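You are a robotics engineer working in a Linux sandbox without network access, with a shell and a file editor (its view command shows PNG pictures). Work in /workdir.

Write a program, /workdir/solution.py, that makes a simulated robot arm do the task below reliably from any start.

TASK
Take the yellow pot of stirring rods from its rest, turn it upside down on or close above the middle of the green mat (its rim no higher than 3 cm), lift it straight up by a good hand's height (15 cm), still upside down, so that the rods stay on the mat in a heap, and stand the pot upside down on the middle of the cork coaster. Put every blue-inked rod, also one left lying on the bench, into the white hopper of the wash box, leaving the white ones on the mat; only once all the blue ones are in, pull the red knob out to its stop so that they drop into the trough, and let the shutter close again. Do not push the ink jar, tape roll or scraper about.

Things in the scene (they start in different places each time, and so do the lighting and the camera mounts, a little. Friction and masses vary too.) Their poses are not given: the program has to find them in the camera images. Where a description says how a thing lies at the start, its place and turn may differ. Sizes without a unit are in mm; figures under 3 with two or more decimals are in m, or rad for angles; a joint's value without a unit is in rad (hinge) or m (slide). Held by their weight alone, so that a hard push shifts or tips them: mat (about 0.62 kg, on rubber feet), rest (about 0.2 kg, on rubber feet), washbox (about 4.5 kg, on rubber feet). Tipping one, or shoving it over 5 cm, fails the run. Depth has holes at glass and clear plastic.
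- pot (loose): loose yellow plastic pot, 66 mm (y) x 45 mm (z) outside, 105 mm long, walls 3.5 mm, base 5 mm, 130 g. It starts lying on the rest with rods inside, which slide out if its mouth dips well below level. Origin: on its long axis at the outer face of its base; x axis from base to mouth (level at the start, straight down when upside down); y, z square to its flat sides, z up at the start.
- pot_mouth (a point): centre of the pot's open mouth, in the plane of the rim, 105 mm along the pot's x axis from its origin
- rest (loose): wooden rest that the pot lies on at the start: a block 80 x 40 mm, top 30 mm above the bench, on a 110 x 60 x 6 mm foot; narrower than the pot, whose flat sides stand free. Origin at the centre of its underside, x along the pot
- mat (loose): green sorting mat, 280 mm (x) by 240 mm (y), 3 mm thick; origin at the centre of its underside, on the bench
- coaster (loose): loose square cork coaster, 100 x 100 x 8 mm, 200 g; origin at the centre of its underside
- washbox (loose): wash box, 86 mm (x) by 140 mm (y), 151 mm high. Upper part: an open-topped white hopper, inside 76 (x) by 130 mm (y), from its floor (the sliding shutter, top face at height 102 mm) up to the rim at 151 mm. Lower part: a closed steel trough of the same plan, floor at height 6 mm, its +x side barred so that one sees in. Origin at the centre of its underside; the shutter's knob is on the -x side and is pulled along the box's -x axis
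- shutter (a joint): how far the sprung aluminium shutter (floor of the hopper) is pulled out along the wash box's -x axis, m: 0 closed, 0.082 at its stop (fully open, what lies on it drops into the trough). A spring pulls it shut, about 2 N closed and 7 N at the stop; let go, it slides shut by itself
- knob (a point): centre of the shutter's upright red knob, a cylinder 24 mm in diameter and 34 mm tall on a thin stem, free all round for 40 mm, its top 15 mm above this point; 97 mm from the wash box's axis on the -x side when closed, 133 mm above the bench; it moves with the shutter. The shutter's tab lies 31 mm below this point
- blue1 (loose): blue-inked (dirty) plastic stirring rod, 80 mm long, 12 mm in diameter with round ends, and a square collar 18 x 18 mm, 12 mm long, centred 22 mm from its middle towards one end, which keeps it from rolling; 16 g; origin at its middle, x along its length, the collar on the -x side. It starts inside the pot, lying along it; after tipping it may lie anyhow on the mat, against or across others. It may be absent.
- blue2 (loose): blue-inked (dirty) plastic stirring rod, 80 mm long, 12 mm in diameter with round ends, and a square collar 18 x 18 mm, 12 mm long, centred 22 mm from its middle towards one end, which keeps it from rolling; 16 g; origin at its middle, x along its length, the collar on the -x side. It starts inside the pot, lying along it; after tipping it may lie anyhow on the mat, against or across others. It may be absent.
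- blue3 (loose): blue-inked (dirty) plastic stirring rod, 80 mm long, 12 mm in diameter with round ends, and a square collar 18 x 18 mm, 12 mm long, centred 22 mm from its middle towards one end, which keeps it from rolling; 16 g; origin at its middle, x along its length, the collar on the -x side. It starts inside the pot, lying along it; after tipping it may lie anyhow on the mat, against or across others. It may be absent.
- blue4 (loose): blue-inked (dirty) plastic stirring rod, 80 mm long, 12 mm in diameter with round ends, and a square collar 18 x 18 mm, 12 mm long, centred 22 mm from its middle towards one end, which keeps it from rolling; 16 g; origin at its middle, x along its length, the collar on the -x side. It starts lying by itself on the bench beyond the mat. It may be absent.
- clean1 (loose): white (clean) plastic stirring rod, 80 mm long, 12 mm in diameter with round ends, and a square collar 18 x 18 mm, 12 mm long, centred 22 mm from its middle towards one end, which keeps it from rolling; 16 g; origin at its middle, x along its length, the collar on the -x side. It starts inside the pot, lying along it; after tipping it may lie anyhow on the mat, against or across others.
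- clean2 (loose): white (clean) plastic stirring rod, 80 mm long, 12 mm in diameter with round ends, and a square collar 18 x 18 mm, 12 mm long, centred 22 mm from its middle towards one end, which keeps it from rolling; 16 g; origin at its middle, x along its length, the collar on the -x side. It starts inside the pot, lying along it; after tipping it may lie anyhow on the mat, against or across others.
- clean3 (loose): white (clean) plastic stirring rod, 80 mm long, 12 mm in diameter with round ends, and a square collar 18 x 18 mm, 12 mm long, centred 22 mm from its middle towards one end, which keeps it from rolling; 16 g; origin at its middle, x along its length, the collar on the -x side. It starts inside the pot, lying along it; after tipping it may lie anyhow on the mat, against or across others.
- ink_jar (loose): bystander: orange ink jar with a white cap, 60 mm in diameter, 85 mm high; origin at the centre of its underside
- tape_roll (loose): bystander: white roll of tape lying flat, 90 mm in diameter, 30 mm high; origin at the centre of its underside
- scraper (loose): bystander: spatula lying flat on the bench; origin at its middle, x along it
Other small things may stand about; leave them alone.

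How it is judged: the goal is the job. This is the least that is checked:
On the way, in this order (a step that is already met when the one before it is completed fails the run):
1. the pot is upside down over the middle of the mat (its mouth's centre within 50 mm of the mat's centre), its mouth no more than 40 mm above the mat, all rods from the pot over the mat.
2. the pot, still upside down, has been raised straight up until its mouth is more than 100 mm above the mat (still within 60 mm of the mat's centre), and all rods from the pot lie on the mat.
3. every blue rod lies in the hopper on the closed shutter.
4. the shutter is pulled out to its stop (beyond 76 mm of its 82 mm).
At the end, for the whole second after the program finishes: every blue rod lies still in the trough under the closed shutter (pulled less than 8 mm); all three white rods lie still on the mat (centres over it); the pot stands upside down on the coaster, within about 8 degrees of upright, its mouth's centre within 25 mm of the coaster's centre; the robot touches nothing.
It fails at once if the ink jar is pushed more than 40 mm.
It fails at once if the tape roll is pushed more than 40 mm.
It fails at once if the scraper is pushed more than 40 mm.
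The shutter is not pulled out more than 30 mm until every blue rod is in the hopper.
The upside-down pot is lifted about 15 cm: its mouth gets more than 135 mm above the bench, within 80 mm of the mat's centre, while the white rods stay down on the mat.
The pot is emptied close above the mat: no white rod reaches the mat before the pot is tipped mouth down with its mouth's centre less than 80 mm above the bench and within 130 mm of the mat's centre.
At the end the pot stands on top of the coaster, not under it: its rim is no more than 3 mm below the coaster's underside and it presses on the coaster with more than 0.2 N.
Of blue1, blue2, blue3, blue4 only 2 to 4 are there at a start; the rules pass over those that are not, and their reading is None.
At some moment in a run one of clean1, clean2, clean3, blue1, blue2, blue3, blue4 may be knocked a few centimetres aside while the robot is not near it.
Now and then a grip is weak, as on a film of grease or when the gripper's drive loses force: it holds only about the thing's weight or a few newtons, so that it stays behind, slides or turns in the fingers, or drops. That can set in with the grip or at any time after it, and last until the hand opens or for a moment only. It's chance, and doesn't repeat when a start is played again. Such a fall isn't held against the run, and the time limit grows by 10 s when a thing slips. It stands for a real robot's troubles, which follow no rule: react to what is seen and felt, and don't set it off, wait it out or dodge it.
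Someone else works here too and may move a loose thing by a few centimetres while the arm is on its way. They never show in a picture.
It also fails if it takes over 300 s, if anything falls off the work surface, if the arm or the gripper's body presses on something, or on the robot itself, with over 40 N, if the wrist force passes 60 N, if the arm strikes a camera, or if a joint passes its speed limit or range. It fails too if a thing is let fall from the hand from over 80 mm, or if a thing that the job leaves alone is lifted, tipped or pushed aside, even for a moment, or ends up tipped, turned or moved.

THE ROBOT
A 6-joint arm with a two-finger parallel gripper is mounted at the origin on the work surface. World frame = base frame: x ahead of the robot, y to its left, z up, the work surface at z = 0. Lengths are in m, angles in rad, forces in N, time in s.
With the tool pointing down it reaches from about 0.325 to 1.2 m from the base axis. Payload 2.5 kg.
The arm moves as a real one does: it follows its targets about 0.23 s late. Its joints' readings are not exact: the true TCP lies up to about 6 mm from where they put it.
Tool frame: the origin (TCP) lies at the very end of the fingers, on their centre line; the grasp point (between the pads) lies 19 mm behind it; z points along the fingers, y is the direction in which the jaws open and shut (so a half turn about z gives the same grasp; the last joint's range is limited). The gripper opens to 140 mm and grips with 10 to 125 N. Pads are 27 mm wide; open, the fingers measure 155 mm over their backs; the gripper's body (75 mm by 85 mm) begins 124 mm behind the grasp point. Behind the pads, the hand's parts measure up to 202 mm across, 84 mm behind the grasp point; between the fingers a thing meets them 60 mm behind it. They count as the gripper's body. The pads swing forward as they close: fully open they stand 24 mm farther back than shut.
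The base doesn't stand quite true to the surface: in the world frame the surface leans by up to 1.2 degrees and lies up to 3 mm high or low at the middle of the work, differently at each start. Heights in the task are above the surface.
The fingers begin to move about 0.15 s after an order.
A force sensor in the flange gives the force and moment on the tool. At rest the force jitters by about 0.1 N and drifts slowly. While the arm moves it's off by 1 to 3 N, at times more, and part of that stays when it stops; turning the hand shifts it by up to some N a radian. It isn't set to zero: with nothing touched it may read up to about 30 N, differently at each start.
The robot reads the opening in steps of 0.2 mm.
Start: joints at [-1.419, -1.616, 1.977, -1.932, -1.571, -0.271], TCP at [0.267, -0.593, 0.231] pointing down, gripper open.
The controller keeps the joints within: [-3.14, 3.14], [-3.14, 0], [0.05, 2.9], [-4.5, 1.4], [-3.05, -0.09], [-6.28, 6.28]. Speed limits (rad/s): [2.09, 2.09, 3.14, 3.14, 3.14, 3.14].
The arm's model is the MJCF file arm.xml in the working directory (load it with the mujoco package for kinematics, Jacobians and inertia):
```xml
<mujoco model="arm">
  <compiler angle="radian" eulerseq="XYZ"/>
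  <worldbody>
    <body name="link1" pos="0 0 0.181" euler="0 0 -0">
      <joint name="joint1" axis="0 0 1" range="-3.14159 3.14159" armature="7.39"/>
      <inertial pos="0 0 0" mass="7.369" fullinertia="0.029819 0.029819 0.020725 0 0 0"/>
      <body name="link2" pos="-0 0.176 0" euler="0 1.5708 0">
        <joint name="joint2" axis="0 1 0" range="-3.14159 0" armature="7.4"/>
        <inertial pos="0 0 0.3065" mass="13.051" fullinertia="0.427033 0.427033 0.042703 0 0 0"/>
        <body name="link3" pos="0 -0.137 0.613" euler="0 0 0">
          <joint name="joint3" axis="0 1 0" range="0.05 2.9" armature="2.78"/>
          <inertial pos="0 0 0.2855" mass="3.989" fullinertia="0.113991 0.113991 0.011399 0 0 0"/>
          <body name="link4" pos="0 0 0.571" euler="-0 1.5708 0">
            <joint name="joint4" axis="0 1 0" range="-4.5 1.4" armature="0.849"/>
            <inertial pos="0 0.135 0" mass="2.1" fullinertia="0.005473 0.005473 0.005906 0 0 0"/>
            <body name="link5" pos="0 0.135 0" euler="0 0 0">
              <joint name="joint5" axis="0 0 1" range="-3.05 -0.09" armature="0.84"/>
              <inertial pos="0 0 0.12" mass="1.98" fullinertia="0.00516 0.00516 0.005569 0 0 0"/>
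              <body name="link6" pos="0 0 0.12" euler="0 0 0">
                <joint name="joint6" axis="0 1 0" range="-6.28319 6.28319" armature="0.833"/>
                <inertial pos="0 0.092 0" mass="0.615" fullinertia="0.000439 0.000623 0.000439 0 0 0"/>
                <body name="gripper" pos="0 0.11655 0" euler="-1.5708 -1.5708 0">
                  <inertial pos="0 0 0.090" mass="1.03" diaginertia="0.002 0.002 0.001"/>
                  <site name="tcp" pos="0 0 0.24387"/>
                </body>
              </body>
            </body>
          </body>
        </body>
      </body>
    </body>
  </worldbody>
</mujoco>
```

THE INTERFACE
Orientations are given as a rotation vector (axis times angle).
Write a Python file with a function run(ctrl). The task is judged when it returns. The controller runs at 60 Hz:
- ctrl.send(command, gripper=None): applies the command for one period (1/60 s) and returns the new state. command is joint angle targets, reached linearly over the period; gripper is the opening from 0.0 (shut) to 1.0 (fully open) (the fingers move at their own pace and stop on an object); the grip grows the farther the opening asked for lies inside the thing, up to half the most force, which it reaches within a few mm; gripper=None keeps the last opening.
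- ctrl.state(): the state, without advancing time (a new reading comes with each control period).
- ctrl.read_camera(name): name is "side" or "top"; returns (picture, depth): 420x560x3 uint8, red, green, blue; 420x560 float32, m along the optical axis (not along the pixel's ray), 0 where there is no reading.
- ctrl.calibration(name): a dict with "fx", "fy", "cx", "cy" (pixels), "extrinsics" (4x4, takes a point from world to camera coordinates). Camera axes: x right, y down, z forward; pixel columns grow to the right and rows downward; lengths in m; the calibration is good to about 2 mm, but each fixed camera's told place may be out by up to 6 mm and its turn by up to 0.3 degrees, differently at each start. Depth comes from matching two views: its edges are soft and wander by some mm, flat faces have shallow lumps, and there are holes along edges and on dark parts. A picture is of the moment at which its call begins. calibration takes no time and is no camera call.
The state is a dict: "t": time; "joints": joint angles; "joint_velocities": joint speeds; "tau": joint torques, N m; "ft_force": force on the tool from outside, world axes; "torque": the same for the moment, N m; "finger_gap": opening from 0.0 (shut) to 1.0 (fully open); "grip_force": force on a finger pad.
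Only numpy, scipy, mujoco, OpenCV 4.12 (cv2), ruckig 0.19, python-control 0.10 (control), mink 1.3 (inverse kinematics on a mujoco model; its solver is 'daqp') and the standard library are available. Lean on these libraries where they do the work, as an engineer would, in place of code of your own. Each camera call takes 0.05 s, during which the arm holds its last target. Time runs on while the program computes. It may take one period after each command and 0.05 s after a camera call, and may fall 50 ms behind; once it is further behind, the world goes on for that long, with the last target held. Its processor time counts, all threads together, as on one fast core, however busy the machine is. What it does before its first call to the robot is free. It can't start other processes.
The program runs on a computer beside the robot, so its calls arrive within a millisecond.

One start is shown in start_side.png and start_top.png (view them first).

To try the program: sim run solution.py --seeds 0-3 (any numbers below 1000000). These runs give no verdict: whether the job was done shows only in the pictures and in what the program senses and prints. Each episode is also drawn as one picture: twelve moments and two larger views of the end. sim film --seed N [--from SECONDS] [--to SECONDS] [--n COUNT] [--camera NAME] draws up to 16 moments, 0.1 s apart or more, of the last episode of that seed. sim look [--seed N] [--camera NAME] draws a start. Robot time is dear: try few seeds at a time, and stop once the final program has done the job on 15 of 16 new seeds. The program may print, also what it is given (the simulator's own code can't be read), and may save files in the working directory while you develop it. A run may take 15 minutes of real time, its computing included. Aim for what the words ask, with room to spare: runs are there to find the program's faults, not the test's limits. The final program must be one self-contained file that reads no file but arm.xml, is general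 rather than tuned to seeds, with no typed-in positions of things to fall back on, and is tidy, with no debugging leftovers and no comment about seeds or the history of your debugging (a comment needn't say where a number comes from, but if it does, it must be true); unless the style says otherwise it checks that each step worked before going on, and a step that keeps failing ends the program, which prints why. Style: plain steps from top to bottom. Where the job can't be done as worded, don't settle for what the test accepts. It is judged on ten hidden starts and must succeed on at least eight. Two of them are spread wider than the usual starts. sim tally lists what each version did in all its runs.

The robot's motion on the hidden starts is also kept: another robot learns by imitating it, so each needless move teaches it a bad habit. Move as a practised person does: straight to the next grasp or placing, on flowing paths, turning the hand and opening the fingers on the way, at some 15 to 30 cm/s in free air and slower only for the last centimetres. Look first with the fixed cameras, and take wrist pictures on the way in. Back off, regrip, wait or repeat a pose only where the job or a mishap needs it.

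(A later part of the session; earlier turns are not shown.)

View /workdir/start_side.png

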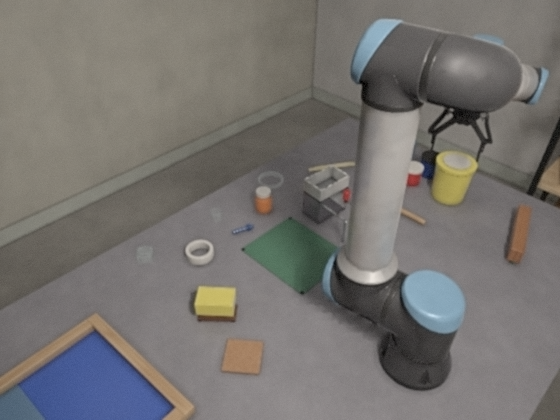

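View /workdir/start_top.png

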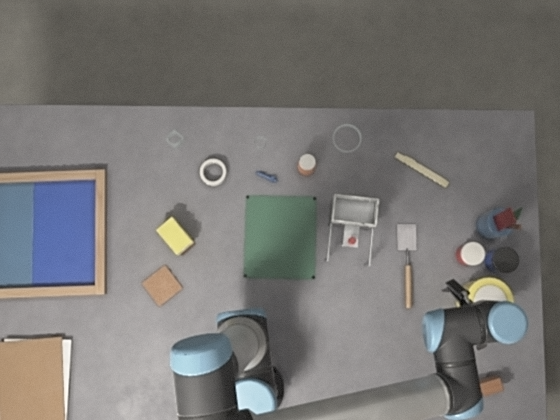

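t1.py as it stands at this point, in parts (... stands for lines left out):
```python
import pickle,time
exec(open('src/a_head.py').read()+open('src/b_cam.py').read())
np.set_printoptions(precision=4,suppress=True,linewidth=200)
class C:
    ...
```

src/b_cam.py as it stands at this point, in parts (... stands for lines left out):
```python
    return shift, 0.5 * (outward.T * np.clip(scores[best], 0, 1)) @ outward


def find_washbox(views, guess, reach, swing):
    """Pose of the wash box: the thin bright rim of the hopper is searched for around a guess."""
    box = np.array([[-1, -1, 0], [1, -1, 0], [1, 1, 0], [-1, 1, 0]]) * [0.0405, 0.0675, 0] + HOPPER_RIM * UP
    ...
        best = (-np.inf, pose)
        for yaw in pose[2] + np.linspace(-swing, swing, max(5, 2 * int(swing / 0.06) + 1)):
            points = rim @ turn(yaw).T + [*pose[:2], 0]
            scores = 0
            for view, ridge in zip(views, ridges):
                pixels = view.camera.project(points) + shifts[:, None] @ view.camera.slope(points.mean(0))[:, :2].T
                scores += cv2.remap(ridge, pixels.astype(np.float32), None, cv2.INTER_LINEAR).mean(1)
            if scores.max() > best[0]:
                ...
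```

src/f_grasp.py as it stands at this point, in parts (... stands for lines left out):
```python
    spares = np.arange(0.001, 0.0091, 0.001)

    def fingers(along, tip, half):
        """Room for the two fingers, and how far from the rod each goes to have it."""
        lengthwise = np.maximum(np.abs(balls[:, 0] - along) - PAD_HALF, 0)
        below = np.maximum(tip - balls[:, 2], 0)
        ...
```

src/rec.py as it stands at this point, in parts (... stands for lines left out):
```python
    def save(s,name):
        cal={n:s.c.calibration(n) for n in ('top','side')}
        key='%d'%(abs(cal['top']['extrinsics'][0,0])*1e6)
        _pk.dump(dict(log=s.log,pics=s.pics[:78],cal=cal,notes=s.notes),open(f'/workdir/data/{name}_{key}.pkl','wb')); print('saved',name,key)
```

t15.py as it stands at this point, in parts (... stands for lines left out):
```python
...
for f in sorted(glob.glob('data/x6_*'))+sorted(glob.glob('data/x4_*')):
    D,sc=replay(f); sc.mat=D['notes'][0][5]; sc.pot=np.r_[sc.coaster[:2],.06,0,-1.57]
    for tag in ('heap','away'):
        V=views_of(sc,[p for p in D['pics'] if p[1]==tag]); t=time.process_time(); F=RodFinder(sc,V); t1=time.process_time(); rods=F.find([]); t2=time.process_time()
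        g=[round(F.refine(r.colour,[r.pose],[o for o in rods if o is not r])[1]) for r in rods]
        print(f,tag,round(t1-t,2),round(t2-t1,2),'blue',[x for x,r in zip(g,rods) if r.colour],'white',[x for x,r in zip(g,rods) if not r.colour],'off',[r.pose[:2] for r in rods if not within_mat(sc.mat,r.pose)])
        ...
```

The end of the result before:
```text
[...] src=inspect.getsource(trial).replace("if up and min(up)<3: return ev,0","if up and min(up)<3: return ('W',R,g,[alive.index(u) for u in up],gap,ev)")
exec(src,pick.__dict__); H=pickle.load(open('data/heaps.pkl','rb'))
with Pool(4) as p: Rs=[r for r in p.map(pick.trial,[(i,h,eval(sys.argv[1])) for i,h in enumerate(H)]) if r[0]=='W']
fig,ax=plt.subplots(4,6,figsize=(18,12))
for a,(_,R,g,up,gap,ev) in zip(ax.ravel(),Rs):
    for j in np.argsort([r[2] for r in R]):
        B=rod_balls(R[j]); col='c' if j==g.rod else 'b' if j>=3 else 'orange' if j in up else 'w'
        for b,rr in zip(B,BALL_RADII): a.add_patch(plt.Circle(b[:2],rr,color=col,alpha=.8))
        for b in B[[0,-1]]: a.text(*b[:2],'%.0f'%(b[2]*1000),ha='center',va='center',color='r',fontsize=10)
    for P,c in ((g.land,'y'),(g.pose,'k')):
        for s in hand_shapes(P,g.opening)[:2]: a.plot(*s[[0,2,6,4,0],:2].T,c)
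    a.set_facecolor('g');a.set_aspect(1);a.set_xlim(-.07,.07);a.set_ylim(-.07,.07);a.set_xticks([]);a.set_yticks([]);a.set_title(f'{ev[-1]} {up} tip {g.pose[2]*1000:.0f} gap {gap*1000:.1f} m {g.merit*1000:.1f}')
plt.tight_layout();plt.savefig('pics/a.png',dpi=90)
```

```bash
cd /workdir; python - <<'E'
p='/workdir/src/e_pot.py'; s=open(p).read()
a=s.index("TIPPING = ["); b=s.index("TIPPING_KNOTS =")
s=s[:a]+'''TIPPING = [(0, -0.035, 0.027), (22.5, -0.035, 0.016), (40, -0.039, 0.011), (43, -0.056, 0.022),
           (45, -0.082, 0.030), (50, -0.098, 0.032), (70, -0.070, 0.033), (90, -0.020, 0.033)]
'''+s[b:]
open(p,'w').write(s)
E
cat > t16.py <<'E'
from lib import *
ims=[]
for f in sorted(glob.glob('data/x6_*'))+sorted(glob.glob('data/x4_*')):
    D,sc=replay(f)
    L=D['log']; i=np.searchsorted([s['t'] for s,_,_ in L],7.5); print('pot gap',L[i][0]['finger_gap']*140,L[i][2]*140,L[i][0]['grip_force'])
    for tag in ('heap','away'):
        V=views_of(sc,[p for p in D['pics'] if p[1]==tag][::3]); t=time.process_time()
        b=find_washbox(V,sc.washbox,0,0); a=find_washbox(V,sc.washbox,.055,.2); print(f,tag,b[0]-sc.washbox,round(b[1],2),a[0]-sc.washbox,round(a[1],2),time.process_time()-t)
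    box=lambda p:np.array([[-1,-1,0],[1,-1,0],[1,1,0],[-1,1,0]])*[.0405,.0675,0]@turn(p[2]).T+[*p[:2],.151]
    ims.append(crop(V[1],np.r_[sc.washbox[:2],.12],40,5,[(box(sc.washbox),(0,255,0)),(box(a[0]),(0,0,255))]))
grid(ims,4)
E
python t16.py
```

View /workdir/pics/a.png

```text
pot gap 65.23599999999999 64.0 36.924405097961426
data/x6_11845.pkl heap [0.0005 0.     0.    ] 0.94 [0.0005 0.     0.    ] 0.94 0.05016203099999994
data/x6_11845.pkl away [ 0.0005 -0.001   0.    ] 0.4 [ 0.0005 -0.001   0.    ] 0.4 0.050530921000000006
pot gap 65.23599999999999 64.0 37.56874144077301
data/x6_12693.pkl heap [ 0.0005 -0.001   0.0075] 0.91 [ 0.0005 -0.001   0.0075] 0.91 0.050053399999999915
data/x6_12693.pkl away [-0.001 -0.004 -0.015] 0.38 [-0.001  -0.0042 -0.015 ] 0.38 0.04890924100000005
pot gap 65.23599999999999 64.0 36.39868140220642
data/x6_14462.pkl heap [0. 0. 0.] 0.88 [0. 0. 0.] 0.88 0.047256732000000135
data/x6_14462.pkl away [0.0015 0.0015 0.0325] 0.37 [0.0015 0.0015 0.0325] 0.37 0.046581282
pot gap 65.23599999999999 64.0 37.28729009628296
data/x6_16112.pkl heap [0.     0.     0.0075] 1.16 [0.     0.     0.0075] 1.16 0.04912286099999985
data/x6_16112.pkl away [ 0.0025 -0.001   0.0425] 0.29 [ 0.0025 -0.001   0.0417] 0.29 0.047591891000000164
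pot gap 64.67199999999998 64.0 19.74699318408966
data/x6_29729.pkl heap [0. 0. 0.] 0.84 [0. 0. 0.] 0.84 0.04990419099999999
data/x6_29729.pkl away [ 0.001  -0.0015 -0.01  ] 0.57 [ 0.001  -0.0015 -0.01  ] 0.57 0.046911581999999896
pot gap 65.23599999999999 64.0 37.37601935863495
data/x6_7326.pkl heap [0. 0. 0.] 0.74 [0. 0. 0.] 0.74 0.04975766100000012
data/x6_7326.pkl away [-0.001   0.003  -0.0075] 0.36 [-0.001   0.0032 -0.0075] 0.36 0.049686831000000264
pot gap 65.23599999999999 64.0 34.174039363861084
data/x4_14462.pkl heap [0. 0. 0.] 0.89 [0. 0. 0.] 0.89 0.050621231000000044
data/x4_14462.pkl away [ 0.0015  0.002  -0.0075] 0.34 [ 0.0015  0.0022 -0.0075] 0.34 0.04966324099999975
pot gap 65.23599999999999 64.0 35.332422852516174
data/x4_20054.pkl heap [ 0.0005 -0.0005  0.    ] 0.85 [ 0.0005 -0.0005  0.    ] 0.85 0.04503592299999992
data/x4_20054.pkl away [-0.003   0.     -0.0325] 0.38 [-0.0303  0.0445  0.01  ] 0.4 0.04640556299999998
pot gap 65.23599999999999 64.0 36.883535385131836
data/x4_23350.pkl heap [0. 0. 0.] 0.85 [0. 0. 0.] 0.85 0.04930757099999994
data/x4_23350.pkl away [ 0.001  -0.0005  0.0425] 0.42 [ 0.001  -0.0005  0.0425] 0.42 0.04938197099999986
pot gap 65.23599999999999 64.0 37.465941309928894
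data/x4_7326.pkl heap [ 0.      0.001  -0.0175] 0.9 [ 0.      0.001  -0.0175] 0.9 0.05099908000000042
data/x4_7326.pkl away [0.    0.005 0.015] 0.36 [0.     0.0052 0.025 ] 0.36 0.0480087410000003
```

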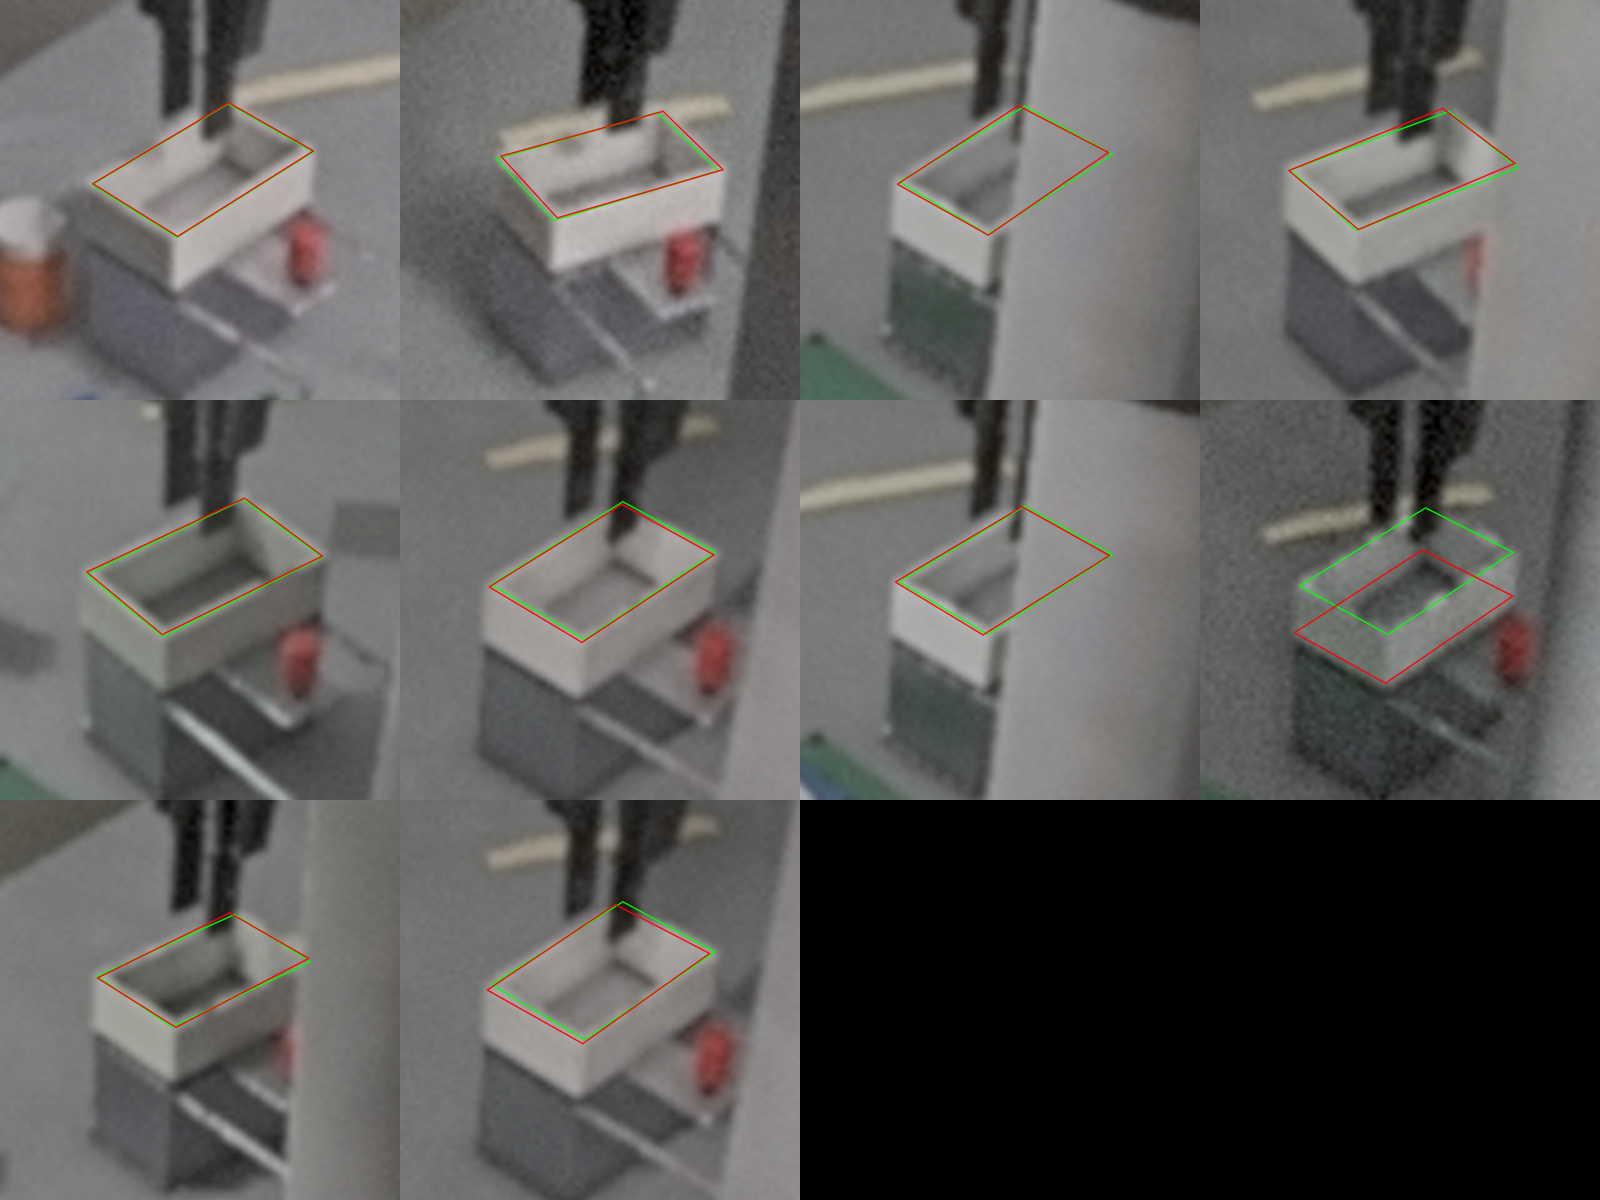

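```bash
cd /workdir; python - <<'E'
def edit(p,*pairs):
    s=open(p).read()
    for a,b in pairs:
        if isinstance(a,tuple):
            i=s.index(a[0]); j=s.index(a[1],i) if a[1] else len(s); s=s[:i]+b+s[j:]
        else:
            assert s.count(a)==1,(p,a,s.count(a)); s=s.replace(a,b)
    open(p,'w').write(s)
open('ed.py','w').write('''def edit(p,*pairs):
    s=open(p).read()
    for a,b in pairs:
        if isinstance(a,tuple):
            i=s.index(a[0]); j=s.index(a[1],i) if a[1] else len(s); s=s[:i]+b+s[j:]
        else:
            assert s.count(a)==1,(p,a,s.count(a)); s=s.replace(a,b)
    open(p,'w').write(s)
''')
edit('src/c_arm.py',
("not (0.4 < joints[2] < 2.78 and -2.8 < joints[4] < -0.35):","not (0.4 < joints[2] < 2.78 and -2.8 < joints[4] < -0.35 and abs(joints[5]) < 6):"),
('''        self.slack = self.slack + DT if self.holding and self.state["grip_force"] < 0.3 else 0.0
''','''        empty = self.state["grip_force"] < 0.3 and self.gap < self.gap_order + 0.0005
        self.slack = self.slack + DT if self.holding and empty else 0.0
'''),
(("    def follow(self","    def run(self"),'''    def stroke_to(self, pose, speed, overlap):
        """A straight stroke to a pose that begins `overlap` seconds before those under way end."""
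        change = pose - self.aim
        length = max(np.linalg.norm(change[:3]), 0.2 * np.linalg.norm(change[3:]), 1e-4)
        return Stroke(change, self.clock + max(self.time_left - overlap, 0.0), length, speed, 0.9)

    def preview(self, pose, speed, overlap):
        """Poses that the hand would pass through while such a stroke overlaps those under way."""
        strokes = self.strokes + [self.stroke_to(pose, speed, overlap)]
        times = np.linspace(strokes[-1].start, self.clock + self.time_left, 9)
        return np.array([self.base + self.bias + sum(stroke.at(t) for stroke in strokes) for t in times])

    def go(self, pose, speed=FREE_SPEED, overlap=0.0):
        """Queue a stroke."""
        self.strokes.append(self.stroke_to(pose, speed, overlap))
        self.goal, self.idle = pose - self.bias, 0.0

'''),
('''    """One jerk-limited movement; `shift` turns progress (0 to 1) into a change of hand pose."""

    def __init__(self, shift,''','''    """One jerk-limited movement that makes a given change."""

    def __init__(self, change,'''),
("self.shift, self.start, self.end = shift,","self.change, self.start, self.end = change,"),
("return self.shift(self.timing.at_time(np.clip(clock - self.start, 0, self.timing.duration))[0][0])","return self.change * self.timing.at_time(min(max(clock - self.start, 0), self.timing.duration))[0][0]"),
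("pop(0).shift(1.0)","pop(0).change"),
("Stroke(float, 0.0,","Stroke(1.0, 0.0,"),
("LAG = 0.0855","FREE_SPEED = 0.28  # m/s\nLAG = 0.0855"),
)
edit('src/d_scene.py',
(("    def travel(self","    def in_sight"),'''    def travel(self, goal, width=0.09, spare=0.035):
        """Queue a way to a pose: up, across above everything in between, and down, as rounded as there is room for."""
        arm = self.arm
        start = arm.aim
        height = max(self.tallest(start, goal, width) + spare, start[2], goal[2])
        points = self.obstacles(start, np.linalg.norm(goal[:2] - start[:2]) + width)

        def safe(pose):
            if min(np.linalg.norm(pose[:2] - end[:2]) for end in (start, goal)) < 0.006:
                return True
            beside = np.linalg.norm(points[:, :2] - pose[:2], axis=1) < width
            return pose[2] > points[beside, 2].max(initial=0.02) + spare - 0.012

        if height > start[2] + 0.002:
            arm.go(np.r_[start[:2], height, start[3:]], overlap=0.45)
        for way in (np.r_[goal[:2], height, goal[3:]], goal):
            if np.abs(way - arm.aim).max() > 1e-4:
                overlap = next((o for o in (0.9, 0.7, 0.55, 0.4) if all(map(safe, arm.preview(way, FREE_SPEED, o)))), 0.25)
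                arm.go(way, overlap=overlap)

'''),
(("    def track_washbox","    def held_pot"),'''    def hopper_rim(self):
        return block(*WASHBOX_PARTS[0])[1::2] @ turn(self.washbox[2]).T + [*self.washbox[:2], 0]

    def track_washbox(self, views):
        """Find the wash box again, with the arm out of the top camera's way, if it seems to have been moved."""
        _, before = find_washbox(views, self.washbox, 0.0, 0.0)
        found, score = find_washbox(views, self.washbox, 0.055, 0.1, self.arm.keep_moving)
        log('box', found - self.washbox, round(before, 2), round(score, 2))
        if score < 1.25 * before + 0.06:
            return False
        self.step_aside(self.hopper_rim() + corners([0.06, 0.06, 0])[::2])
        self.arm.settle()
        self.washbox, _ = find_washbox(self.look(), self.washbox, 0.07, 0.25, self.arm.keep_moving)
        print("the wash box seemed to have moved and has been found again")
        return True

'''),
('''        solid = ((height > 0.014) & (top.depth > 0) & (known == 0)).astype(np.uint8)
''','''        rods = cv2.dilate((blue(*cv2.split(top.rgb)) > 2).astype(np.uint8), np.ones((5, 5))) & (height < 0.03)
        solid = ((height > 0.014) & (top.depth > 0) & (known == 0) & (rods == 0)).astype(np.uint8)
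'''),
('''    def track(self, views''','''    def touched_down(self, error):
        """Correct the arm's bias from a touch that showed the hand to be `error` higher than thought."""
        gain = self.doubt[2] / (self.doubt[2, 2] + 0.0005 ** 2)
        self.arm.bias = self.arm.bias + np.r_[gain * error, 0, 0]
        self.doubt = self.doubt - np.outer(gain, self.doubt[2])
        self.height_felt = True

    def track(self, views'''),
('''# covariance of the arm's bias
''','''# covariance of the arm's bias
        self.height_felt = False
        self.rods, self.grain = [], 0.0  # the rods seen last, and the heading along which they were poured out
        self.views = None
'''),
('''        return views

    def map''','''        self.views = views
        return views

    def map'''),
)
edit('src/b_cam.py',
("def find_washbox(views, guess, reach, swing):","def find_washbox(views, guess, reach, swing, between=lambda: None):"),
("            scores = 0\n","            scores = 0\n            between()\n"))
edit('src/e_pot.py',
("    log('tipping at'","    scene.grain = yaw\n    log('tipping at'"),
("if pot_stands(scene, scene.look()):","if pot_stands(scene, scene.look(2)):"))
edit('src/f_a_rods.py',
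("ROD_STEPS =","LIT_SIDE = 0.003  # lit from above, a rod looks this much higher than it lies\nROD_STEPS ="),
("ends = rod_balls(poses)[:, [0, -1]]","ends = rod_balls(poses)[:, [0, -1]] + LIT_SIDE * UP"),
("        whiteness = np.clip((r / shade - ground) / (1.4 - ground), 0, 1) * np.clip(2.5 - 3 * blueness, 0, 1)\n",
 "        full_white = np.clip(np.partition((r / shade * self.free * mat).ravel(), -40)[-40], mat_r + 0.35, 1.4)\n"
 "        whiteness = np.clip((r / shade - ground) / np.where(mat, full_white - ground, 0.28), 0, 1)\n"
 "        whiteness *= np.clip(2.5 - 3 * blueness, 0, 1)\n"),
('''    def candidates(self, colour, rods):
        """Lines in the top view along which there is much of a colour that the rods do not explain."""
        view = self.views[0]
''','''    def candidates(self, view, colour, rods):
        """Lines in a view along which there is much of a colour that the rods do not explain."""
'''),
("len(yaws), -1).mean(2)\n","len(yaws), -1).mean(2) * (1 - 0.25 * np.sin(yaws - self.scene.grain) ** 2)\n"),
("                fits = [self.refine(colour, self.stances(line), rods, 1) for line in self.candidates(colour, rods)]\n",
 "                lines = [line for view in self.views for line in self.candidates(view, colour, rods)]\n"
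 "                fits = [self.refine(colour, self.stances(line), rods, 1) for line in lines]\n"),
("        for _ in range(2):\n            seed,","        self.between()\n        for _ in range(2 if view is self.views[0] else 1):\n            seed,"),
(('    def find(self, known)',None),'''    def support(self, rod, others):
        """How well the pictures bear a rod out: 1 if they show it, -1 if they show it gone, 0 if they cannot tell."""
        poses = np.array([rod.pose + [0.4, 0, 0, 0, 0], rod.pose])
        absent, present = np.concatenate([view.comparer(others, rod_balls(rod.pose))(rod.colour, poses).reshape(2, -1)
                                          for view in self.views], axis=1)
        return (absent @ absent - present @ present) / (((present - absent) ** 2).sum() + 10)

    def hidden(self, rod):
        return self.views[0].view.shows(self.views[0].camera.project(rod_balls(rod.pose))).mean() < 0.7

    def find(self, known):
        """The rods on the mat and the bench, starting from where they were known to be."""
        rods = list(known)
        for thorough in (False, True, True):
            for rod in list(rods):
                others = [other for other in rods if other is not rod]
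                starts = [rod.pose] + (self.stances(rod.pose) if thorough else [])
                pose, gain = self.refine(rod.colour, starts, others, 1 + thorough)
                if gain >= ENOUGH[rod.colour]:
                    rods = others + [Rod(rod.colour, pose)]
                elif not self.hidden(rod) or self.support(rod, others) < -0.3:
                    rods = others
            self.add_rods(rods)
        return rods
'''),
("        self.camera = camera = view.camera\n","        self.view, self.camera = view, view.camera\n"),
("(colour, poses).reshape(len(poses), -1) for compare in comparers] + physics","(colour, poses).reshape(len(poses), -1) for compare in comparers] + physics"),
)
E
cat > src/f_grasp.py <<'E'


# ---------------------------------------------------------------- choosing a grasp on a rod

PAD_HALF, PAD_THICKNESS = 0.0135, 0.0075
LOWEST_TIP = 0.002

# The fingertips come down at `land` and go on to `pose`; they close from `opening` to about `width`.
Grasp = collections.namedtuple("Grasp", "merit rod land pose opening width")


def lies_under(rod, other):
    offsets = rod_balls(other.pose)[:, None] - rod_balls(rod.pose)
    return ((np.hypot(offsets[..., 0], offsets[..., 1]) < 0.010) & (offsets[..., 2] > 0.005)).any()


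def rod_grasps(scene, rod):
    """Ways to take a rod from among the others, with upright fingers."""
    others = [other for other in scene.rods if other is not rod]
    x, y, z, yaw, pitch = rod.pose
    balls = np.concatenate([(rod_balls(other.pose) - [x, y, 0]) @ turn(yaw) for other in others] + [[np.ones(3)]])
    radii = np.r_[np.tile(BALL_RADII, len(others)), 0.0]
    lowest = floor_under(scene.mat, rod.pose) + LOWEST_TIP
    burden = 0.003 * sum(lies_under(rod, other) for other in others)
    spares = np.arange(0.001, 0.0091, 0.001)

    def fingers(along, tip, half):
        """Room for the two fingers, and how far from the rod each goes to have it."""
        lengthwise = np.maximum(np.abs(balls[:, 0] - along) - PAD_HALF, 0)
        below = np.maximum(tip - balls[:, 2], 0)
        rooms, places = [], []
        for side in (1, -1):
            sideways = np.maximum(side * balls[:, 1] - (half + spares[:, None] + PAD_THICKNESS), -side * balls[:, 1])
            room = (np.sqrt(lengthwise ** 2 + np.maximum(sideways, 0) ** 2 + below ** 2) - radii).min(1)
            room = np.minimum(room, spares)
            rooms.append(room.max())
            places.append(half + spares[room.argmax()])
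        return min(rooms), places

    def hand(along, tip, places):
        return np.r_[rod.pose[:2] + (turn(yaw) @ [along, (places[0] - places[1]) / 2, 0])[:2], tip, yaw, 0]

    grasps = []
    for along in np.arange(-0.044, 0.0441, 0.004):  # straight down on it
        height = z + np.clip(along, -0.034, 0.034) * np.tan(pitch)
        half = 0.010 if abs(along - COLLAR_AT) < PAD_HALF + 0.009 else ROD_RADIUS
        tip = height - 0.006 if height > lowest + 0.010 else lowest
        room, places = fingers(along, max(height - 0.003, tip), half)
        merit = min(room, 0.006) - 0.03 * abs(along - 0.004) - 0.15 * max(abs(along) - 0.034, 0) - burden
        grasps.append(Grasp(merit, rod, hand(along, tip, places), hand(along, tip, places), sum(places), 2 * half))
    for along, half in ((0.032, ROD_RADIUS), (-0.030, 0.010)):  # down beyond an end, then in along it
        tip = max(z + along * np.tan(pitch) - 0.007, lowest)
        places = [half + 0.003] * 2
        across_the_way = (np.sign(along) * balls[:, 0] > 0.03) & (np.abs(balls[:, 1]) < 0.007) & (balls[:, 2] > tip)
        for run_up in np.arange(0.008, 0.06, 0.004):
            start = along + np.sign(along) * run_up
            if (across_the_way & (np.abs(balls[:, 0]) < abs(start) + PAD_HALF)).any():
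                break
            if fingers(start, tip, half)[0] > 0.0029:
                merit = 0.001 - 0.02 * run_up - 0.001 * (along < 0) - burden
                grasps.append(Grasp(merit, rod, hand(start, tip, places), hand(along, tip, places), sum(places), 2 * half))
                break
    if not ((np.abs(balls[:, 0]) < 0.067) & (np.abs(balls[:, 1]) < 0.025)).any():  # by its two ends
        pose = np.array([x, y, lowest, yaw + np.pi / 2, 0])
        grasps.append(Grasp(-0.002, rod, pose, pose, 2 * ROD_HALF + 0.016, 2 * ROD_HALF))
    return grasps


def leaned(grasp, tilt, near_yaw):
    """The grasp as poses of the TCP, with the hand tilted and turned the nearer way round."""
    yaw = nearest_angle(grasp.pose[3], np.clip(near_yaw, -2.5, 2.5))
    shift = 0.0175 * np.sin(tilt) * heading(yaw) + PAD_HALF * np.sin(abs(tilt)) * UP
    land, pose = (along_fingers(np.r_[p[:3] + shift, yaw, tilt], tip_setback(grasp.width)) for p in (grasp.land, grasp.pose))
    return grasp._replace(land=land, pose=pose)


def choose_grasp(scene, rods, tried):
    """The best grasp on any of some rods that keeps the hand clear of other things; places in `tried` count less."""
    arm, options = scene.arm, []
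    for rod in rods:
        obstacles = scene.obstacles(rod.pose, 0.25)
        for grasp in rod_grasps(scene, rod):
            merit = grasp.merit - 0.003 * sum(np.linalg.norm(grasp.land[:2] - place) < 0.012 for place in tried)
            options += [(merit - 0.006 * abs(tilt), grasp, tilt, obstacles) for tilt in (0, 0.25, -0.25, 0.5, -0.5)]
        arm.keep_moving()
    best = (-np.inf, None)
    for merit, grasp, tilt, obstacles in sorted(options, key=lambda option: -option[0]):
        if merit <= best[0]:
            break
        arm.keep_moving()
        grasp = leaned(grasp, tilt, arm.aim[3])
        way = [grasp.pose] + [raised(grasp.land, by) for by in (0, 0.04, 0.08)]
        room = min(clearance(obstacles, hand_axes(pose), pose[:3], hand_boxes(grasp.opening)) for pose in way)
        merit -= 0.7 * max(0.016 - room, 0)
        if merit > best[0] and room > 0.002 and arm.joint_path(way[::-3]):
            best = (merit, grasp)
    if best[1] is None:
        raise Failure("a rod lies where the hand cannot get at it")
    log('grasp', round(arm.state['t'], 1), 'merit', best[0], best[1][1:])
    return best[1]
E
cat > src/g_job.py <<'E'


# ---------------------------------------------------------------- sorting the rods

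FEELING_SPEED = 0.016
ABOVE_HOPPER = HOPPER_RIM + 0.035


def count(rods, colour):
    return sum(rod.colour == colour for rod in rods)


def survey(scene, views):
    """Bring the rods' poses up to date; returns whether the top camera saw all of them."""
    scene.mat = scene.track(views[:1], scene.mat, green, MAT_SIZE)
    finder = RodFinder(scene, views)
    scene.rods = finder.find(scene.rods)
    log('rods', round(scene.arm.state['t'], 1), *[f"\n   {rod.colour} {rod.pose}" for rod in scene.rods])
    return not any(finder.hidden(rod) for rod in scene.rods)


def clear_survey(scene, also=np.zeros((0, 3))):
    """Look at the rods, and at some more points, with the arm out of the way."""
    around = [rod.pose[:3] + corners([0.09, 0.09, 0])[::2] for rod in scene.rods]
    scene.step_aside(np.concatenate([np.r_[scene.mat[:2], 0] + corners([0.15, 0.15, 0])[::2], also, *around]))
    scene.arm.run()
    survey(scene, scene.look(2))


def free_height(scene, pose, opening):
    """How low the fingertips may go at speed."""
    height = floor_under(scene.mat, pose) + (0.006 if scene.height_felt else 0.009)
    for rod in scene.rods:
        local = (rod_balls(rod.pose) - [*pose[:2], 0]) @ turn(pose[3])
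        across = np.abs(np.abs(local[:, 1]) - (opening + PAD_THICKNESS) / 2) - PAD_THICKNESS / 2
        under = np.maximum(np.abs(local[:, 0]) - PAD_HALF, across) < BALL_RADII + 0.006
        height = max(height, (local[:, 2] + BALL_RADII + 0.007)[under].max(initial=0.0))
    return height + PAD_HALF * np.sin(abs(pose[4]))


def take_rod(scene, grasp):
    """Come down on a rod, close the fingers on it and begin to lift it."""
    arm, rod, land = scene.arm, grasp.rod, grasp.land
    others = [other for other in scene.rods if other is not rod]
    free = max(free_height(scene, land, grasp.opening), land[2])
    scene.travel(np.r_[land[:2], max(free + 0.012, 0.045), land[3:]])
    while arm.time_left and arm.pose[2] < ABOVE_HOPPER - 0.02 and arm.time_left > 1.0:
        arm.step()
    arm.gap_order = grasp.opening
    arm.run(0.05)

    views = scene.look()
    scene.calibrate(views, 0.0007)
    support = RodFinder(scene, views).support(rod, others)
    log('hover', round(arm.state['t'], 1), 'support', support, 'bias', arm.bias[:3], np.sqrt(np.diag(scene.doubt)))
    if support < -0.2:
        raise Slip("the rod is no longer where it was")
    arm.go(np.r_[land[:2], arm.aim[2], land[3:]])
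    arm.go(np.r_[land[:2], free, land[3:]], 0.08, overlap=0.2)
    arm.run(0.12)

    floor = floor_under(scene.mat, land)
    probe = not scene.height_felt and land[2] < floor + LOWEST_TIP + 0.001 and land[4] == 0
    arm.go(raised(land, -0.007 * probe), FEELING_SPEED, overlap=0.12)
    if arm.feel_way():
        error = floor + 0.001 - (arm.pose[2] + tip_setback(arm.gap))
        log('touch', arm.pose[2] - land[2], 'error', error, probe)
        if probe and free < floor + 0.012 and abs(error) < 0.007:
            scene.touched_down(error)
        if arm.pose[2] > land[2] + 0.009:
            raise Slip("the fingers met something above the rod")
        land = np.r_[land[:2], max(arm.aim[2] + tip_setback(arm.gap) - tip_setback(grasp.width), land[2]), land[3:]]
    if np.abs(np.r_[grasp.pose[:2], land[2:]] - arm.aim).max() > 0.0005:
        arm.go(np.r_[grasp.pose[:2], land[2:]], 0.05)
        arm.feel_way(6.0)

    narrowest, widest = (0.0105, 0.022) if grasp.width < ROD_HALF else (0.076, 0.084)
    arm.grip(narrowest - 0.001)
    log('gripped', round(arm.state['t'], 1), arm.gap, arm.state['grip_force'])
    if not narrowest < arm.gap < widest:
        raise Slip("the fingers did not close on one rod")
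    arm.holding = True

    middle = (rod.pose[:3] - arm.aim[:3]) @ heading(land[3])
    if any(lies_under(rod, other) for other in others):  # dip its free end, so that what lies on it slides off
        arm.go(arm.aim + [0, 0, 0.05, 0, -0.6 * np.sign(middle)], 0.15)
        arm.run(0.1)
    else:
        arm.go(raised(arm.aim, 0.04), 0.15)
    return middle


def over_hopper(scene, grasp, middle, z):
    """The hand pose that has the held rod lying along the middle of the hopper."""
    yaw = nearest_angle(scene.washbox[2] + np.pi / 2 * (grasp.width < ROD_HALF), np.clip(scene.arm.aim[3], -2.5, 2.5))
    hang = (ROD_HALF + abs(middle)) * np.sin(abs(grasp.pose[4])) if grasp.width < ROD_HALF else 0.0
    return np.r_[scene.washbox[:2] - middle * heading(yaw)[:2], z + hang, yaw, 0]


def drop_in_hopper(scene, grasp, middle, dropped):
    """Carry the held rod into the hopper; let go if the rods left behind show that no white one came along.

    Returns whether it was let go, and whether all rods left behind were seen.
    """
    arm, before = scene.arm, scene.rods
    scene.travel(over_hopper(scene, grasp, middle, ABOVE_HOPPER))
    arm.run(0.05)
    views = scene.look(2)
    if scene.track_washbox(views):
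        scene.travel(over_hopper(scene, grasp, middle, ABOVE_HOPPER))
    arm.holding = False
    arm.gap_order = arm.gap - 0.0005  # a light grip lets the rod give way if it touches down early
    arm.go(over_hopper(scene, grasp, middle, HOPPER_FLOOR + 0.020 + 0.008 * dropped), 0.15)
    scene.rods = [rod for rod in before if rod is not grasp.rod]
    all_seen = survey(scene, views)
    whites = count(scene.rods, WHITE)
    if whites < count(before, WHITE) or (whites < 3 and count(scene.rods, BLUE) >= count(before, BLUE)):
        return False, all_seen
    arm.run()
    arm.gap_order = arm.gap + 0.012
    arm.wait(0.2)
    arm.go(np.r_[arm.aim[:2], ABOVE_HOPPER, arm.aim[3:]])
    return True, all_seen


def lay_on_mat(scene):
    """Put what is in the fingers down on a free part of the mat."""
    arm = scene.arm
    taken = np.concatenate([rod_balls(rod.pose) for rod in scene.rods] + [scene.obstacles(scene.mat, 0.3), [np.ones(3)]])
    spots = np.array(list(itertools.product(np.linspace(-0.07, 0.07, 5), np.linspace(-0.05, 0.05, 5))))
    spots = scene.mat[:2] + spots @ turn(scene.mat[2])[:2, :2].T
    rooms = [(np.linalg.norm(taken[:, :2] - spot, axis=1) - 0.06 * (taken[:, 2] > 0.06)).min() for spot in spots]
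    poses = [np.r_[spots[k], 0.05, nearest_angle(scene.grain, arm.aim[3]), 0] for k in np.argsort(rooms)[::-1]]
    scene.travel(next(pose for pose in poses if arm.joint_path([pose])))
    arm.run(0.1)
    arm.holding = False
    arm.go(raised(arm.aim, -0.035), 0.025, overlap=0.1)
    arm.feel_way()
    back_off_rods(scene)


def back_off_rods(scene):
    arm = scene.arm
    arm.grip(max(arm.gap_order, arm.gap + 0.006))
    arm.go(raised(arm.aim, max(0.07 - arm.aim[2], 0.0)), 0.15)


def look_for_lost_rod(scene, blues):
    """After a mishap: look around the hand, and wider if fewer blue rods than before are seen."""
    for size in (0.15, 0.4):
        clear_survey(scene, scene.arm.pose[:3] * [1, 1, 0] + corners([size, size, 0])[::2])
        if count(scene.rods, BLUE) >= blues:
            return


def sort_rods(scene):
    """Put every blue rod into the hopper, and any white one that has strayed back on the mat."""
    arm, tried, dropped = scene.arm, [], 0
    views = scene.views
    scene.map_clutter(views[0])
    heap = np.r_[scene.mat[:2], 0] + corners([0.12, 0.12, 0])
    if not (views[0].shows(views[0].camera.project(heap)).all() and survey(scene, views)):
        clear_survey(scene)
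    for _ in range(18):
        blues = [rod for rod in scene.rods if rod.colour == BLUE]
        strays = [rod for rod in scene.rods if not within_mat(scene.mat, rod.pose, 0.005)]
        if not blues and not strays:
            print(f"{dropped} blue rods put into the hopper, {len(scene.rods)} white ones seen on the mat")
            return
        grasp = choose_grasp(scene, blues or strays, tried)
        try:
            middle = take_rod(scene, grasp)
            let_go, all_seen = drop_in_hopper(scene, grasp, middle, dropped) if blues else (False, False)
            dropped += let_go
            if not let_go:
                print("a white rod may be in the fingers; laying it on the mat")
                tried.append(grasp.land[:2])
                lay_on_mat(scene)
            if not (let_go and all_seen):
                clear_survey(scene)
        except Slip as why:
            print(f"{why}; looking again")
            tried.append(grasp.land[:2])
            back_off_rods(scene)
            look_for_lost_rod(scene, len(blues))
    raise Failure("the rods could not be sorted")


# ---------------------------------------------------------------- the shutter

def at_knob(scene, pulled, z=0.121):
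    """The hand pose that has the knob between the pads, one pad in front of it and one behind."""
    yaw = nearest_angle(scene.washbox[2] + np.pi / 2, np.clip(scene.arm.aim[3], -2.5, 2.5))
    return np.r_[scene.washbox[:2] + (KNOB_X - pulled) * heading(scene.washbox[2])[:2], z, yaw, 0]


def pull_shutter(scene):
    """Pull the knob out to its stop and let the spring bring it back; returns whether the stop was felt."""
    arm = scene.arm
    early = 0.0025  # closing a little towards the pull draws the shutter out instead of shoving the box
    scene.travel(at_knob(scene, early, KNOB_TOP + 0.025), spare=0.025)
    arm.run(0.6)
    arm.gap_order = 0.046
    arm.run(0.05)
    views = scene.look()
    scene.calibrate(views, 0.0007)
    if scene.track_washbox(views):
        scene.travel(at_knob(scene, early, KNOB_TOP + 0.025))
    arm.go(at_knob(scene, early), 0.08)
    arm.settle()
    arm.grip(2 * KNOB_RADIUS - 0.0015)
    arm.holding, stopped = False, False
    log('knob', round(arm.state['t'], 1), arm.gap, arm.state['grip_force'], arm.force() - arm.axes.T @ arm.forces[0], arm.bias)
    if abs(arm.gap - 2 * KNOB_RADIUS) < 0.003 and arm.gap > arm.gap_order + 0.0003:
        arm.gap_order = arm.gap - 0.0003  # a light grip lets the knob find its own line between the pads
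        arm.go(at_knob(scene, SHUTTER_TRAVEL - 0.011), 0.1)
        arm.run(0.1)
        arm.go(at_knob(scene, SHUTTER_TRAVEL + 0.009), FEELING_SPEED, overlap=0.1)
        felt = arm.feel_way(6.0)
        pulled = (at_knob(scene, 0) - arm.pose)[:3] @ heading(scene.washbox[2])
        stopped = felt and pulled > SHUTTER_TRAVEL - 0.007
        log('pulled', felt, pulled, arm.gap, arm.state['grip_force'])
        arm.wait(0.2)
    arm.gap_order = 0.060
    arm.go(at_knob(scene, arm.gap_order / 2 - KNOB_RADIUS - 0.007), 0.12)
    arm.go(raised(arm.aim, 0.07), overlap=0.15)
    return stopped


def hopper_is_emptied(scene, top):
    """Whether the knob is seen back in its place with nothing blue left in the hopper."""
    inside = np.zeros_like(top.hidden)
    top.cover(inside, [scene.hopper_rim()])
    ink = (blue(*cv2.split(top.rgb)) > 1.5)[(inside > 0) & (top.hidden == 0)].sum()
    box, _ = find_washbox([top], scene.washbox, 0.02, 0.1)
    pulled = KNOB_X - (find_knob(top) - box[:2]) @ heading(box[2])[:2]
    log('hopper', ink, pulled, box - scene.washbox)
    scene.washbox = box
    return ink < 15 and pulled < 0.008


def empty_hopper(scene):
    for _ in range(3):
        stopped = pull_shutter(scene)
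        knob = at_knob(scene, 0, KNOB_TOP)[:3] + corners([0.04, 0.04, 0])
        scene.step_aside(np.concatenate([scene.hopper_rim(), knob]))
        scene.arm.run()
        if hopper_is_emptied(scene, scene.look(2)[0]) and stopped:
            return
        print("the hopper is not seen emptied or the stop was not felt; pulling again")
    raise Failure("the hopper could not be emptied")


# ---------------------------------------------------------------- the job

def run(ctrl):
    try:
        scene = Scene(ctrl)
        empty_pot(scene)
        stand_pot(scene)
        sort_rods(scene)
        empty_hopper(scene)
        scene.arm.settle()
        print("done")
    except Failure as why:
        print(f"stopped: {why}")
E
cat > src/x7.py <<'E'

_run=run
def run(ctrl):
    np.set_printoptions(precision=4,suppress=True,linewidth=200,legacy='1.25')
    r=Rec(ctrl); look=Scene.look
    def l(s,frames=1):
        k=len(r.pics); v=look(s,frames); r.notes.append(dict(k=(k,len(r.pics)),t=s.arm.state['t'],bias=s.arm.bias,mat=s.mat,washbox=s.washbox,pot=s.pot,rods=[tuple(x) for x in s.rods],holding=s.arm.holding,grain=s.grain)); return v
    Scene.look=l
    try: _run(r)
    finally: r.save('x7')
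E
sed -i 's/pics=s.pics\[:78\]/pics=s.pics[:84]/' src/rec.py
cat > mk.sh <<'E'
cat src/[a-g]_*.py src/rec.py src/x7.py > exp.py
E
sed -i "s/F=RodFinder(sc,V)/sc.grain=GR.get(f,0); F=RodFinder(sc,V)/; s/^ims=\[\]/ims=[]; GR={'data\/x6_14462.pkl':.25,'data\/x6_11845.pkl':1.4}/" t15.py; python t15.py; python -m pyflakes src/g_job.py 2>&1 | head -3
```

View /workdir/pics/a.png

```text
data/x6_11845.pkl heap 0.02 0.21 blue [158, 87, 50, 195] white [151, 31, 9] off [array([ 0.6134, -0.0788])]
data/x6_11845.pkl away 0.03 0.19 blue [149, 85, 43, 115] white [154, 30] off [array([ 0.6131, -0.079 ])]
data/x6_12693.pkl heap 0.03 0.2 blue [242, 97] white [154, 64, 62] off [array([ 0.6273, -0.015 ])]
data/x6_12693.pkl away 0.03 0.18 blue [231, 110] white [119, 43, 33] off [array([ 0.6274, -0.0145])]
data/x6_14462.pkl heap 0.03 0.19 blue [102, 79, 91, 122] white [62, 42] off [array([ 0.6847, -0.0297])]
data/x6_14462.pkl away 0.03 0.21 blue [141, 105, 139, 42] white [87, 49, 10] off [array([ 0.6853, -0.0311])]
data/x6_16112.pkl heap 0.03 0.19 blue [236, 60] white [158, 143, 59] off [array([ 0.6725, -0.1374])]
data/x6_16112.pkl away 0.03 0.15 blue [233, 93] white [153, 138, 53] off [array([ 0.6725, -0.1369])]
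data/x6_29729.pkl heap 0.03 0.2 blue [122, 25, 69, 37] white [128, 114, 71] off [array([0.2314, 0.09  ])]
data/x6_29729.pkl away 0.03 0.21 blue [35, 61, 68, 35] white [130, 113, 70] off [array([0.2314, 0.0902])]
data/x6_7326.pkl heap 0.03 0.21 blue [158, 161] white [156, 67, 62] off []
data/x6_7326.pkl away 0.03 0.18 blue [154, 169] white [157, 53, 58] off []
data/x4_14462.pkl heap 0.03 0.21 blue [104, 143, 88, 74] white [130, 105, 12] off [array([ 0.6136, -0.135 ]), array([ 0.6846, -0.0305])]
data/x4_14462.pkl away 0.03 0.17 blue [106, 137, 69, 67] white [120, 132, 71] off [array([ 0.6855, -0.031 ]), array([ 0.6125, -0.1309])]
data/x4_20054.pkl heap 0.03 0.16 blue [94, 112, 47, 95] white [121, 123, 108] off [array([0.6199, 0.1263])]
data/x4_20054.pkl away 0.02 0.17 blue [98, 108, 100, 101] white [141, 130, 125] off [array([0.6195, 0.1269])]
data/x4_23350.pkl heap 0.02 0.18 blue [132, 130] white [103, 46, 20] off []
data/x4_23350.pkl away 0.02 0.17 blue [12, 42, 47] white [115, 89, 49] off []
data/x4_7326.pkl heap 0.03 0.16 blue [18, 189, 18] white [162, 25, 16] off []
data/x4_7326.pkl away 0.02 0.17 blue [147, 222] white [169, 34, 18] off []
src/g_job.py:6:16: undefined name 'HOPPER_RIM'
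src/g_job.py:15:51: undefined name 'green'
src/g_job.py:15:58: undefined name 'MAT_SIZE'
```

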